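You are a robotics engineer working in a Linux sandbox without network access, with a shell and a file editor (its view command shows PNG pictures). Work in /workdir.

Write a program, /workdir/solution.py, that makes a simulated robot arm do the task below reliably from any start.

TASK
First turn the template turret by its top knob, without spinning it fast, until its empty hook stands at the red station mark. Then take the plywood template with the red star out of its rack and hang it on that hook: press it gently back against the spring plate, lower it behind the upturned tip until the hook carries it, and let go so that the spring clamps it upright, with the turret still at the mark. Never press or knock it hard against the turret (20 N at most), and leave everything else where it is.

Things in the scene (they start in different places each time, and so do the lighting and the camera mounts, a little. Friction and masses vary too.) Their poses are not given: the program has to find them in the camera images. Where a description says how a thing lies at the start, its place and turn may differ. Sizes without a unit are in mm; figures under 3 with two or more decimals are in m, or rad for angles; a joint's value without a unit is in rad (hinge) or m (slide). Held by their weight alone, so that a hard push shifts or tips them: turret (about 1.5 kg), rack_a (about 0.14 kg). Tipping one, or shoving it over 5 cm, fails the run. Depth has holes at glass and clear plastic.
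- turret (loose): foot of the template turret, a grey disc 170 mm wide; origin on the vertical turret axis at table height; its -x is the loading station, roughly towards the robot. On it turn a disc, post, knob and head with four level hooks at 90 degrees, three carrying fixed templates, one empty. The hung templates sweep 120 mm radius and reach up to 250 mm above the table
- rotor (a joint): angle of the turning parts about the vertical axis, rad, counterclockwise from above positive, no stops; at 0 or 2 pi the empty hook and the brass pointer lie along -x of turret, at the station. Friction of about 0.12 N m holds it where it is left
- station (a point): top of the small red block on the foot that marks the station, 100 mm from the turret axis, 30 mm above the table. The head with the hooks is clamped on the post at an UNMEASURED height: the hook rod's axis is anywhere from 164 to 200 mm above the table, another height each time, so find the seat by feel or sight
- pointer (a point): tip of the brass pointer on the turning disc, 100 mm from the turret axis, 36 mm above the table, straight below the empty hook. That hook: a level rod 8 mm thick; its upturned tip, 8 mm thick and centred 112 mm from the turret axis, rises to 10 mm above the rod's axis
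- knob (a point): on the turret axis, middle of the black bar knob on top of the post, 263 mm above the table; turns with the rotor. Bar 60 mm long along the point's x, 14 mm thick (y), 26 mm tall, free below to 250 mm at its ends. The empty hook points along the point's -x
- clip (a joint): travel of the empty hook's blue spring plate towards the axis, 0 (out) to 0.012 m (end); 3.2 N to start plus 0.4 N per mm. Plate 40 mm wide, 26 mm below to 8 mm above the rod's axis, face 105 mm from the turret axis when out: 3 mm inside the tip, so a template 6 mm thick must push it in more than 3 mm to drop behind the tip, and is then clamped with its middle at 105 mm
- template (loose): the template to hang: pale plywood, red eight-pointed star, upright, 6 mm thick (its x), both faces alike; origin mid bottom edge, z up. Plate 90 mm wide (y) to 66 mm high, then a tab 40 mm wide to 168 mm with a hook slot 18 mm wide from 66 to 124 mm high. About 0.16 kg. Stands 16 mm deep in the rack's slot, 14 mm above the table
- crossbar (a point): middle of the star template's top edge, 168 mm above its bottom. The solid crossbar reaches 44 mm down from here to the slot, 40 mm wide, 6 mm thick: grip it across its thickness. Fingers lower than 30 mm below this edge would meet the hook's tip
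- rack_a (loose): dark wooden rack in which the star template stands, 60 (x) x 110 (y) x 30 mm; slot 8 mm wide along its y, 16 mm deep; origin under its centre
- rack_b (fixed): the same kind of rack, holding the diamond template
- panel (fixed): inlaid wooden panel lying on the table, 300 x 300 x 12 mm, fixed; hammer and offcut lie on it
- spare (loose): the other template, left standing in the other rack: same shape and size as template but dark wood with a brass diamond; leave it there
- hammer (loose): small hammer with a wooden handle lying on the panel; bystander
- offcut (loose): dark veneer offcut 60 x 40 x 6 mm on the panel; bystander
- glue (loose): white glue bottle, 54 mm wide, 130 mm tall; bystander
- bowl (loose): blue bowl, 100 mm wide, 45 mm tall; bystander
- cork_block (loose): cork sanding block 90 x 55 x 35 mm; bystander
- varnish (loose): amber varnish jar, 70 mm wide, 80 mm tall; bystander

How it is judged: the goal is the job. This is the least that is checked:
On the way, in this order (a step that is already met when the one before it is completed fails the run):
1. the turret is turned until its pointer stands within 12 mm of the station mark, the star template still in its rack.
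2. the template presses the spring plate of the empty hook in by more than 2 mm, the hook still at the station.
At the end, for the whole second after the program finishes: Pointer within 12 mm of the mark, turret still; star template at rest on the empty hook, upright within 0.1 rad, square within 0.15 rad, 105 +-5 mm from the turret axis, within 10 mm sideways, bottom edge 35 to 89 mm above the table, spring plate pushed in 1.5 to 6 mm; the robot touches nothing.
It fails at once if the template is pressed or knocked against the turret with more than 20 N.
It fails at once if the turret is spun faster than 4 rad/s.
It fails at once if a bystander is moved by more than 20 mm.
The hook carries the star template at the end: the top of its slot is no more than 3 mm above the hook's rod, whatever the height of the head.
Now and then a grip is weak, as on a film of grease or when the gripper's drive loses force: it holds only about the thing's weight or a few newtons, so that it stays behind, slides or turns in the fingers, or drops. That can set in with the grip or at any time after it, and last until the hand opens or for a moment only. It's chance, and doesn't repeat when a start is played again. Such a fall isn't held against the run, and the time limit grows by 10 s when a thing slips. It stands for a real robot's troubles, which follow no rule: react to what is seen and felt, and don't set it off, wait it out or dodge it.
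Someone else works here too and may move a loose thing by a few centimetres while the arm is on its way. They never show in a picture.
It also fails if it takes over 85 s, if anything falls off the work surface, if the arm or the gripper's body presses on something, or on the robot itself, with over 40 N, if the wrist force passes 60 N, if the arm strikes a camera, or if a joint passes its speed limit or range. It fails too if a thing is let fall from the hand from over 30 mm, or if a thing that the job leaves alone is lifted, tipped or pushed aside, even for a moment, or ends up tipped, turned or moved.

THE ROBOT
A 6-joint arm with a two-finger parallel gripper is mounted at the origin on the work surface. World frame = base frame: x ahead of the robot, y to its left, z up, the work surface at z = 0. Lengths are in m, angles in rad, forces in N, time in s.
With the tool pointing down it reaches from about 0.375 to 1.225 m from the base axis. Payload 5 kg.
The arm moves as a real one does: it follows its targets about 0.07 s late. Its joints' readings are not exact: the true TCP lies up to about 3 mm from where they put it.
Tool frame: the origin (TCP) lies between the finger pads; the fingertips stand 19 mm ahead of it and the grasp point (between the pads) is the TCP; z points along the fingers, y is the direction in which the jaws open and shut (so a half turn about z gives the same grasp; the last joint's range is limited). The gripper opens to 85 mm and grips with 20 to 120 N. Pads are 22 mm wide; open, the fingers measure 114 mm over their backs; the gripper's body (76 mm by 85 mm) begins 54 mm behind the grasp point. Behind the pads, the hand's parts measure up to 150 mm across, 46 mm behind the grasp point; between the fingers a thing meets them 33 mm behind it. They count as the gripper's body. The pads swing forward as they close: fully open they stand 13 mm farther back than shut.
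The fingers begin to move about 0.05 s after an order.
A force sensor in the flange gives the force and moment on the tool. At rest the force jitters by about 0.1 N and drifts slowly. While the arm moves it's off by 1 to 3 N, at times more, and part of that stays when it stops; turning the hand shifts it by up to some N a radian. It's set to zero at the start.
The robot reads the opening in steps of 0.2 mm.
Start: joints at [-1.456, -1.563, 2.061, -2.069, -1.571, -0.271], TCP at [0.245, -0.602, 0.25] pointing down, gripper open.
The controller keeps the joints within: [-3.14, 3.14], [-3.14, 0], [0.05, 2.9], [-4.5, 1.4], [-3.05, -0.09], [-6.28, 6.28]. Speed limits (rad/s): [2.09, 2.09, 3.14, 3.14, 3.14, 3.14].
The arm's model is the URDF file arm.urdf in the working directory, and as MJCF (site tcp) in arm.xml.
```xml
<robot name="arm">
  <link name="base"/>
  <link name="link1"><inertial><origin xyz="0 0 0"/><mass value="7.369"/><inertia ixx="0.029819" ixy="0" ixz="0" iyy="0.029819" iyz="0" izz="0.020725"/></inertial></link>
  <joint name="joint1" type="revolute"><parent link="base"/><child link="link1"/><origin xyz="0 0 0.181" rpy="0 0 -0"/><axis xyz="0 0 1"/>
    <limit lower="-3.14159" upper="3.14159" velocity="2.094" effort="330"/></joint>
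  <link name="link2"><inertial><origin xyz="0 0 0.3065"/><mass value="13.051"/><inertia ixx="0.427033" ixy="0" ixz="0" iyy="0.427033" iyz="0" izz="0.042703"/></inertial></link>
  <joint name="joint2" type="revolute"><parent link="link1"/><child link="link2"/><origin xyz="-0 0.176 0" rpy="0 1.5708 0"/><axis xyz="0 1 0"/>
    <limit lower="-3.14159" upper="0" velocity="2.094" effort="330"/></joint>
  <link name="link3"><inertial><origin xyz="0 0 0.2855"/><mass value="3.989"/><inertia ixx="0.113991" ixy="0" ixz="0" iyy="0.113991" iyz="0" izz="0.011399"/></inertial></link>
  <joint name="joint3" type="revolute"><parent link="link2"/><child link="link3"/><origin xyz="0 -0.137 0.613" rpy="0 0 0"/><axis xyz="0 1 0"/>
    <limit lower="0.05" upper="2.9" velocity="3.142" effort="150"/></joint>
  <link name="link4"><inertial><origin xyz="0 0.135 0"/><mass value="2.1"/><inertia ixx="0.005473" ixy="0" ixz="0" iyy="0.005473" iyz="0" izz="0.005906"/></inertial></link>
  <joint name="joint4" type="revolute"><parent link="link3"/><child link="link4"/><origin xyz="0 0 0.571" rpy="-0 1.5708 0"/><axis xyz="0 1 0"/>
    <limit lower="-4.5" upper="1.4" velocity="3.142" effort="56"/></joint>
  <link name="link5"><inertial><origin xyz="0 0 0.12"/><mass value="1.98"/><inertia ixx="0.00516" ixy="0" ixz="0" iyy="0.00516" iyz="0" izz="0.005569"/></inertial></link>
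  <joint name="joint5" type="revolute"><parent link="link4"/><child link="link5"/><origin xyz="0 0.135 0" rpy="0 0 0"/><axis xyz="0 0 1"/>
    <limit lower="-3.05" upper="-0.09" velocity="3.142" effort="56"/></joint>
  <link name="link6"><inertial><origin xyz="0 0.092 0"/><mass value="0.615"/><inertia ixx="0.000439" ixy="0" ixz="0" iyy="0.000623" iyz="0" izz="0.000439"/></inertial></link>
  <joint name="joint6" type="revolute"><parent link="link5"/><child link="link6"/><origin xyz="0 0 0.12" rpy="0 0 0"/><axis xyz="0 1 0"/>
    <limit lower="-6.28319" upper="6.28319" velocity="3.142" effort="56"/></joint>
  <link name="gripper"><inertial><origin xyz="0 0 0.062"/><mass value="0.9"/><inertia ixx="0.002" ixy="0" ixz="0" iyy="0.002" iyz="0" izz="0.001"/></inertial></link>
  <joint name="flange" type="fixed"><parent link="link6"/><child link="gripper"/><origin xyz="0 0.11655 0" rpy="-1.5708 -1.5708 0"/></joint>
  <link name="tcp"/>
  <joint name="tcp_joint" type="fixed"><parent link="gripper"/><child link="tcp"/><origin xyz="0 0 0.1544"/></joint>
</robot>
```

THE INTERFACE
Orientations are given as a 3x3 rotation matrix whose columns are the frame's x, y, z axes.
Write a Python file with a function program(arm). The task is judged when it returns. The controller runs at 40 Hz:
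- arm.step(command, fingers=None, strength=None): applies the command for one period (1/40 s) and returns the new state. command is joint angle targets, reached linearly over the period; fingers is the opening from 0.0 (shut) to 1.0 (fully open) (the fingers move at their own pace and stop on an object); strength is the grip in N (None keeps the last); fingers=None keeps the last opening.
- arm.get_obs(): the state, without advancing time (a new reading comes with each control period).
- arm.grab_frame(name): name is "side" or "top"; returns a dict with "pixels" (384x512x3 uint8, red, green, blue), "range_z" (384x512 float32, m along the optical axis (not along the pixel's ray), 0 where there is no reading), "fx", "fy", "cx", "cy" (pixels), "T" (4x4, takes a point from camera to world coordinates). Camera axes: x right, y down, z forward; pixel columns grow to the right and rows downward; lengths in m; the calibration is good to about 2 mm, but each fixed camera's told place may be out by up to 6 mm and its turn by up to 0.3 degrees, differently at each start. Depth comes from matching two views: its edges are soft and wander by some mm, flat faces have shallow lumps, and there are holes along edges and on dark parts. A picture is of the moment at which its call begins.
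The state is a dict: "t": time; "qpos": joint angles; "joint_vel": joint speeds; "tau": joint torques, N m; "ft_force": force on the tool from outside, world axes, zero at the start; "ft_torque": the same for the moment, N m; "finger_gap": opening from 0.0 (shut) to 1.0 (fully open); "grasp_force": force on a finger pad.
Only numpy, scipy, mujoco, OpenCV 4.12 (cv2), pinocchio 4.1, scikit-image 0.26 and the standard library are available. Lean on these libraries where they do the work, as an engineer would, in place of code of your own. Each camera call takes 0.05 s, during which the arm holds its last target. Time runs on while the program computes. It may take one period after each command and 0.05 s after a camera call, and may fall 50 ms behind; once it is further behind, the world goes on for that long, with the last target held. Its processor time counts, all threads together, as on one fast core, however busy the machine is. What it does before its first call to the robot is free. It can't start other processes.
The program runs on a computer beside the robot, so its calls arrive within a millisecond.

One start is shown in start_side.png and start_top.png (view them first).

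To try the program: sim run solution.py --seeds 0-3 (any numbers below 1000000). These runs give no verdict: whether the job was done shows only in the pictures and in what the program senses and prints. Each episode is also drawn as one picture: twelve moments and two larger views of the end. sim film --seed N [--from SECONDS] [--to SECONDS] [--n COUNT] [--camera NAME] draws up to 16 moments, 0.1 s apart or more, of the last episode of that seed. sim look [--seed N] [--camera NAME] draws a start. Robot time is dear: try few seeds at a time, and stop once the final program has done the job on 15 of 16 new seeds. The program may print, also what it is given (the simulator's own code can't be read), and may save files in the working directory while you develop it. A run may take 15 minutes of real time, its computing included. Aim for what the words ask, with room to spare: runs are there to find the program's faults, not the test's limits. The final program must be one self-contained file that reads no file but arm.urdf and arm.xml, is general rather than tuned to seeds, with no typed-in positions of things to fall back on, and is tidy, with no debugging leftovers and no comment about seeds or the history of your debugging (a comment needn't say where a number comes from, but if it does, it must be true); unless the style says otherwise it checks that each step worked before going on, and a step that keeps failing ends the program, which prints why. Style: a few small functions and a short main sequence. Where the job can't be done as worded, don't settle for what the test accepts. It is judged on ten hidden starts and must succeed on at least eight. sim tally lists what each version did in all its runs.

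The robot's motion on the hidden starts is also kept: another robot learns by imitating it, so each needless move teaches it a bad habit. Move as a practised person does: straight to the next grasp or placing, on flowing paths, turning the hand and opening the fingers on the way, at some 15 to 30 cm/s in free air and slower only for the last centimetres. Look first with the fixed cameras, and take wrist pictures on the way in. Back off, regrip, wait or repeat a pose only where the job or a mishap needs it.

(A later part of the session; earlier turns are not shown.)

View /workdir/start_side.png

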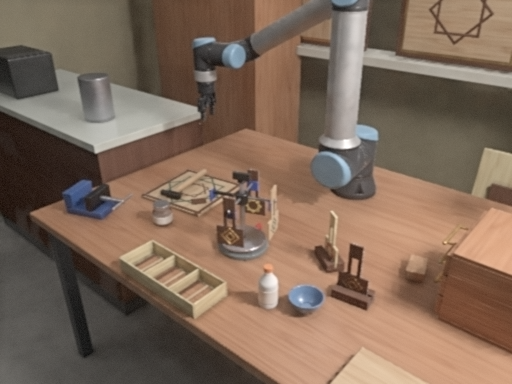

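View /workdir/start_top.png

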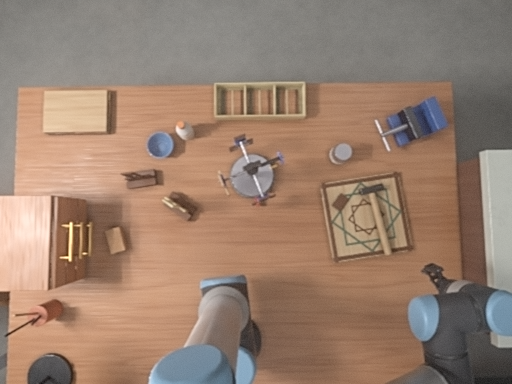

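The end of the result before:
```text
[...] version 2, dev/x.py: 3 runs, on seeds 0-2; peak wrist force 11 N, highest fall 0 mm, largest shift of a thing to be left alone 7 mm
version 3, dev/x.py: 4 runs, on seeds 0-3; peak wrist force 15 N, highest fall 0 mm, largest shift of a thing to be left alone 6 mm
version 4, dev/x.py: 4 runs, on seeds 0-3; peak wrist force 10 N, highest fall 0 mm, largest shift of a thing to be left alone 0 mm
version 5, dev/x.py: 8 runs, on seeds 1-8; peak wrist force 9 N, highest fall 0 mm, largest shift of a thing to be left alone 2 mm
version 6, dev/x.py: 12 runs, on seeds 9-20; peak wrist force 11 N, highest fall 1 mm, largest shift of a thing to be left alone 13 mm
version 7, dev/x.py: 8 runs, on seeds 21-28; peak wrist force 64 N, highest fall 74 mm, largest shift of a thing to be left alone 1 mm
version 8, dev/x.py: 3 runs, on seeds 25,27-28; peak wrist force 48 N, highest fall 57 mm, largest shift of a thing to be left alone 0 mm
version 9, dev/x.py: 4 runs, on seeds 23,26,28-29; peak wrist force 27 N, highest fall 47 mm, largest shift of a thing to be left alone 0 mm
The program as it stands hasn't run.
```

```bash
cd /workdir && cat -n solution.py | sed -n 898,1000p; grep -n -i "left alone\|shift" dev/allout.txt | head -80
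```

```bash
cd /workdir && cat dev/out.txt; cat dev/plot.py dev/fall.py
```

```text
   898	
   899	
   900	def pinch_pose(hand, scene, point, yaw):
   901	    """The most upright hand pose with its fingertips at this point of the table that has room and is within reach."""
   902	    tree, tops = scene.tall_things()
   903	    for tilt in (0, 0.25, -0.25, 0.5, -0.5):
   904	        pose = hand.nearest(pose_of(point, yaw, tilt=tilt))
   905	        axis = point + np.outer([0.05, 0.12, 0.2, SENSOR_TO_TCP], rotation(pose)[:, 2])
   906	        distance, nearest = tree.query(axis[:, :2])
   907	        if np.hypot(*axis[-1, :2]) > 0.375 and ((distance > 0.075) | (axis[:, 2] > tops[nearest] + 0.04)).all():
   908	            return pose
   909	    raise Failure("the template has fallen where the hand has no room")
   910	
   911	
   912	def pick_up_fallen(hand, scene):
   913	    """Pinch the edges of the lying template's crossbar so lightly that it swings upright as the hand rises."""
   914	    def pinch_lightly():
   915	        hand.opening += 2e-5 * np.clip(hand.obs["grasp_force"] - PINCH_FORCE, -3, 3)
   916	
   917	    for spot in (hand.goal, hand.start):  # out of the top camera's way
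   918	        hand.move(pose_of([spot[X], spot[Y], 0.34], hand.goal[YAW]))
   919	    hand.settle()
   920	    lying = scene.find_fallen()
   921	    along, radius = heading(lying[YAW]), LENGTH - PINCH_DEPTH
   922	    pinch = pinch_pose(hand, scene, lying[:3] - PINCH_DEPTH * along, lying[YAW] + np.pi / 2)
   923	    tcp = pose_of([0, 0.007 * np.sign(pinch[TILT]), FINGERTIP - 0.003])  # from the pinched spot on the pads
   924	
   925	    def pinching(pose):
   926	        return np.r_[compose(pose, tcp)[:3], pose[YAW:]]
   927	    hand.opening = TAB_WIDTH + 0.016
   928	    hand.move(shifted(pinching(pinch), 0.32 * rotation(pinch)[:, 2]))
   929	    hand.move(raised(pinching(pinch), 0.006), 0.2)
   930	    hand.settle(early=0.1)
   931	    hand.tare()
   932	    hand.move(raised(hand.goal, -0.02), 0.006, 0.2, lambda: hand.force[2] > 3)
   933	    hand.move(raised(hand.pose, 0.003), 0.02, 0.1)
   934	    hand.grip(TAB_WIDTH, 20, 0.002)
   935	    pinch, hand.opening = pinch + hand.goal - pinching(pinch), hand.gap + 0.0005
   936	    hand.run(16, pinch_lightly)
   937	    for share in np.linspace(0, 1, 9)[1:]:
   938	        arc = radius * ((np.cos(share * np.pi / 2) - 1) * along + [0, 0, 1.04 * np.sin(share * np.pi / 2)])
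   939	        pose = shifted(pinch, arc) - share * pinch[TILT] * np.eye(7)[TILT]
   940	        hand.move(pinching(pose), 0.1, 0.4, pinch_lightly)
   941	    hand.settle(pinch_lightly)
   942	    hand.opening, hand.strength = 0.0, 70
   943	    hand.run(6)
   944	    held = compose(inverse(hand.goal), pose_of(pose[:3] + [0, 0, PINCH_DEPTH], lying[YAW]))
   945	    hand.move(raised(hand.goal, 0.06), 0.15, 0.4)
   946	    return held
   947	
   948	
   949	def program(arm):
   950	    cv2.setNumThreads(1)
   951	    hand = Hand(arm)
   952	    try:
   953	        scene = Scene(arm)
   954	        turn_turret(hand, scene)
   955	        hang_template(hand, scene)
   956	    except Failure as failure:
   957	        print("Stopped:", failure)
```

```text
seed 23: ran (23.67 s, 0.15 s of it while the program computed)
  peaks (forces smoothed over 0.04 s; joint_speed as a share of its limit): {'wrist_N': 6.71, 'joint_speed': 0.47}; upsets: ['turret was moved 27 mm at 3.3 s']
  printed:
    tag 1799223554.7396
     0.00 mark 2.956 (near 3.013) 239
    turret [545.  -70.8 396.6 192.5] bias [5.8 0.4 3.8 0. ] turn 2.56 rack [519.  425.3 -10.6  -2.2] bias [ 2.3 -1.9 -0.   2.4]
     3.85 sight turret [21.2 15.8 22.8  0. ]
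     6.85 grip True gap 13.1 F 31
     9.25 axis-est [-1.4  6.3] hand-axis [ 1.1 -0.1]
    12.95 mark 3.056 (near 2.972) 3
    12.95 at_mark True 0.0 mm
    14.03 grip True gap 4.7 F 59
    forced drop at 16.18
    14.43 route [array([524.6, 298.4, 229.1]), array([533.7, 165.3, 235.2]), array([392. , -21. , 247.5])]
    16.90 thread False radius 152.5
    17.80 template_near None
    Stopped: the template has fallen where the hand has no room
    20.88 END
    audit top-robot [-0.1  1.1 -7. ]
seed 26: ran (81.45 s, 0.2 s of it while the program computed)
  peaks (forces smoothed over 0.04 s; joint_speed as a share of its limit): {'wrist_N': 27.28, 'joint_speed': 0.79}
  printed:
    tag 1799223554.5826
     0.00 mark 3.278 (near 2.914) 168
    turret [ 504.8 -118.9 1380.6  183.3] bias [ 5.  -3.2  3.3  0. ] turn 1.90 rack [ 452.6  244.8 -384.5  -18.1] bias [-0.6 -4.9  3.2  9.4]
     4.83 grip True gap 13.1 F 32
     6.78 axis-est [4.6 3.7] hand-axis [4.3 0.7]
    10.03 mark 3.191 (near 3.278) 107
    10.03 at_mark True -8.7 mm
    11.36 grip True gap 4.7 F 58
    forced drop at 12.43
    11.76 route [array([423.8, 152.7, 226.9]), array([394.6,  55.3, 230.7]), array([ 336.2, -139.6,  238.3])]
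    13.86 sight turret [ 1.   1.1 26.   0. ]
    13.86 template_near None
    13.86 sight template's rack [  1.5  -1.4 -21.8  97.8]
    24.33 grip False gap 21.3 F 10
    28.23 route [array([311.9,  58. , 240.1]), array([346.6, -87.9, 241.2]), array([ 336.2, -139.6,  243.3])]
    29.38 template_near None
    29.38 sight template's rack [ 0.1 -1.2 21.1 53. ]
    40.56 grip False gap 0.0 F 6
    44.46 route [array([300.5, 165.8, 240.4]), array([339.1, 117.3, 241.3]), array([ 336.2, -139.6,  243.3])]
    45.61 template_near None
    45.61 sight template's rack [  1.4  -1.6 -26.7 124.4]
    56.86 grip False gap 19.1 F 14
    60.76 route [array([285.3,   1.2, 240.1]), array([ 328.9, -125.7,  241.2]), array([ 336.2, -139.6,  243.3])]
    61.91 template_near None
    61.91 sight template's rack [  2.2  -1.  -31.9 130.2]
    72.78 grip False gap 0.0 F 6
    76.68 route [array([296.5, 170. , 240.4]), array([336.4, 120.1, 241.3]), array([ 336.2, -139.6,  243.3])]
    Stopped: the template does not come to hang on the hook
    76.93 END
    audit top-robot [ 0.2 -0.8 -5.9]
    force drops [(40.4, 8.5, 7.1), (40.5, 6.0, 3.4), (72.6, 11.7, 10.1), (72.7, 8.4, 6.4), (72.7, 5.2, 2.6)]
seed 28: ran (39.06 s, 0.13 s of it while the program computed)
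  peaks (forces smoothed over 0.04 s; joint_speed as a share of its limit): {'wrist_N': 16.59, 'joint_speed': 0.65}
  printed:
    tag 1799223554.6079
     0.00 mark 2.941 (near 3.023) 167
    turret [ 667.9  -79.  4127.7  181.8] bias [5.9 3.3 6.  0. ] turn -1.18 rack [447.7 306.5  -9.1   1.2] bias [  1.9  -1.2 -17.9  -1.4]
     5.28 grip True gap 13.1 F 31
     6.76 axis-est [ 1.7 -4.1] hand-axis [ 2.2 -0.4]
    10.31 mark 2.912 (near 2.950) 104
    10.31 at_mark True -3.9 mm
    11.18 grip True gap 4.7 F 59
    forced drop at 12.50
    11.61 route [array([461.5, 214.4, 226.4]), array([473.7, 126.5, 229.8]), array([498. , -49.3, 236.8])]
    13.93 template_near None
    13.93 sight template's rack [ 0.6  5.  14.2  7.4]
    25.06 grip True gap 39.1 F 20
    28.96 route [array([471.9, 100.9, 235.1]), array([480.6,  50.8, 237.3]), array([498. , -49.3, 241.8])]
    30.43 template_near [ 9.8  0.  -3.6 54.7  0. ]
    30.93 template_near [ 0.6  0.  -0.4  2.4  0. ]
    32.33 thread True radius 95.6
    34.36 seat True dz -3.1 [-5.1  1.4  8.1]
    35.26 template_near [ 0.  -3.  -0.7  0.   0. ]
    35.26 END
    audit top-robot [ 0.7 -0.9  5.2]
    force drops [(12.7, 0.0, 8.0)]
seed 29: ran (20.33 s, 0.16 s of it while the program computed)
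  peaks (forces smoothed over 0.04 s; joint_speed as a share of its limit): {'wrist_N': 5.59, 'joint_speed': 0.48}
  printed:
    tag 1799223554.8312
     0.00 mark 3.065 (near 3.110) 125
    turret [ 680.9  -22.7 4569.7  165.6] bias [-3.9 -3.9 10.   0. ] turn -1.49 rack [ 595.2  237.6 -611.3  -13.1] bias [-4.4 -1.   0.1 -3.8]
     5.41 grip True gap 13.1 F 31
     7.08 axis-est [0.4 1.4] hand-axis [-1.4  0.1]
    10.01 mark 3.057 (near 3.091) 150
    10.01 at_mark True -3.4 mm
    11.06 grip True gap 4.7 F 59
    forced drop at 12.97
    11.46 route [array([572.4, 177.5, 222.4]), array([550.5, 115.1, 221.8]), array([506.7,  -9.7, 220.6])]
    13.06 template_near [-0.  -5.1 -0.2  0.  -4.3]
    13.06 template_near [ 0.  -0.3  0.1  0.   0. ]
    13.26 thread False radius 149.4
    14.16 template_near None
    14.16 sight template's rack [ -0.5  -2.2  -2.2 -58.7]
    Stopped: the template has fallen out of sight
    17.53 END
    audit top-robot [-0.6 -0.6 12.4]
seed 23 drawn, picture: /workdir/pics/film_58_23.png
seed 26 drawn, picture: /workdir/pics/film_58_26.png
seed 28 drawn, picture: /workdir/pics/film_58_28.png
seed 29 drawn, picture: /workdir/pics/film_58_29.png
4 run
import sys,pickle,cv2,numpy as np,mujoco
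m=mujoco.MjModel.from_xml_path('arm.xml');d=mujoco.MjData(m)
def fk(q): d.qpos[:]=q;mujoco.mj_kinematics(m,d);return d.site_xpos[0].copy()
def panel(t,Y,name,W=1900,H=260):
    im=np.full((H,W,3),255,'u1');lo,hi=Y.min(),Y.max();hi+=1e-6;X=lambda a:50+(a-t[0])/(t[-1]-t[0])*(W-60);V=lambda y:H-15-(y-lo)/(hi-lo)*(H-30)
    st=10**np.floor(np.log10((hi-lo)/2));st*=2 if (hi-lo)/st>10 else 1
    for y in np.arange(np.ceil(lo/st)*st,hi,st): cv2.line(im,(50,int(V(y))),(W,int(V(y))),(225,)*3);cv2.putText(im,'%.3g'%(y+0 if abs(y)>1e-9 else 0),(0,int(V(y))+4),0,.4,(0,0,0))
    for a in np.arange(np.ceil(t[0]),t[-1]): cv2.line(im,(int(X(a)),0),(int(X(a)),H),(225,)*3);cv2.putText(im,'%d'%a,(int(X(a)),H-2),0,.4,(0,0,0))
    for y,c in zip(Y.T,[(0,0,220),(0,160,0),(220,0,0),(0,0,0)]): cv2.polylines(im,[np.c_[X(t),V(y)].astype('i4')],0,c,1,cv2.LINE_AA)
    cv2.putText(im,name,(60,15),0,.55,(0,0,0));return im
ims=[]
for a in sys.argv[1:]:
    s,*r=a.split(':');L=pickle.load(open(f'dev/r{s}.pkl','rb'))['log']
    if r: L=[l for l in L if float(r[0])<l[0]['t']<float(r[1])]
    g=lambda k:np.array([l[0][k] for l in L]);t=g('t');P=np.array([fk(q) for q in g('qpos')])
    v=np.r_[0,np.linalg.norm(np.diff(P,axis=0),axis=1)/np.diff(t)]
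    ims+=[panel(t,g('ft_force'),f'{s} F'),panel(t,g('ft_torque'),'M',H=170),panel(t,np.c_[g('finger_gap')*85,g('grasp_force'),v*100,abs(g('joint_vel')[:,5])*20],'gap, grasp, cm/s, w6',H=170)]
cv2.imwrite('dev/o.png',np.vstack(ims))
import sys,pickle;sys.path.insert(0,'dev')
from audit import *
T=[]
for s in sys.argv[1:]:
    R=pickle.load(open(f'dev/r{s}.pkl','rb'));top,side=[View(f,R['notes']['fixes'][n]) for n,o,f in R['frames'][-2:]]
    T.append(np.vstack([crop(top,[.5,.08,0],85,470),crop(side,[.5,.08,.05],100,470)]));cv2.putText(T[-1],s,(5,25),0,.8,(0,0,0),2)
T+=[T[0]*0]*(-len(T)%4)
cv2.imwrite('dev/o.png',np.vstack([np.hstack(T[i:i+4]) for i in range(0,len(T),4)]))
```

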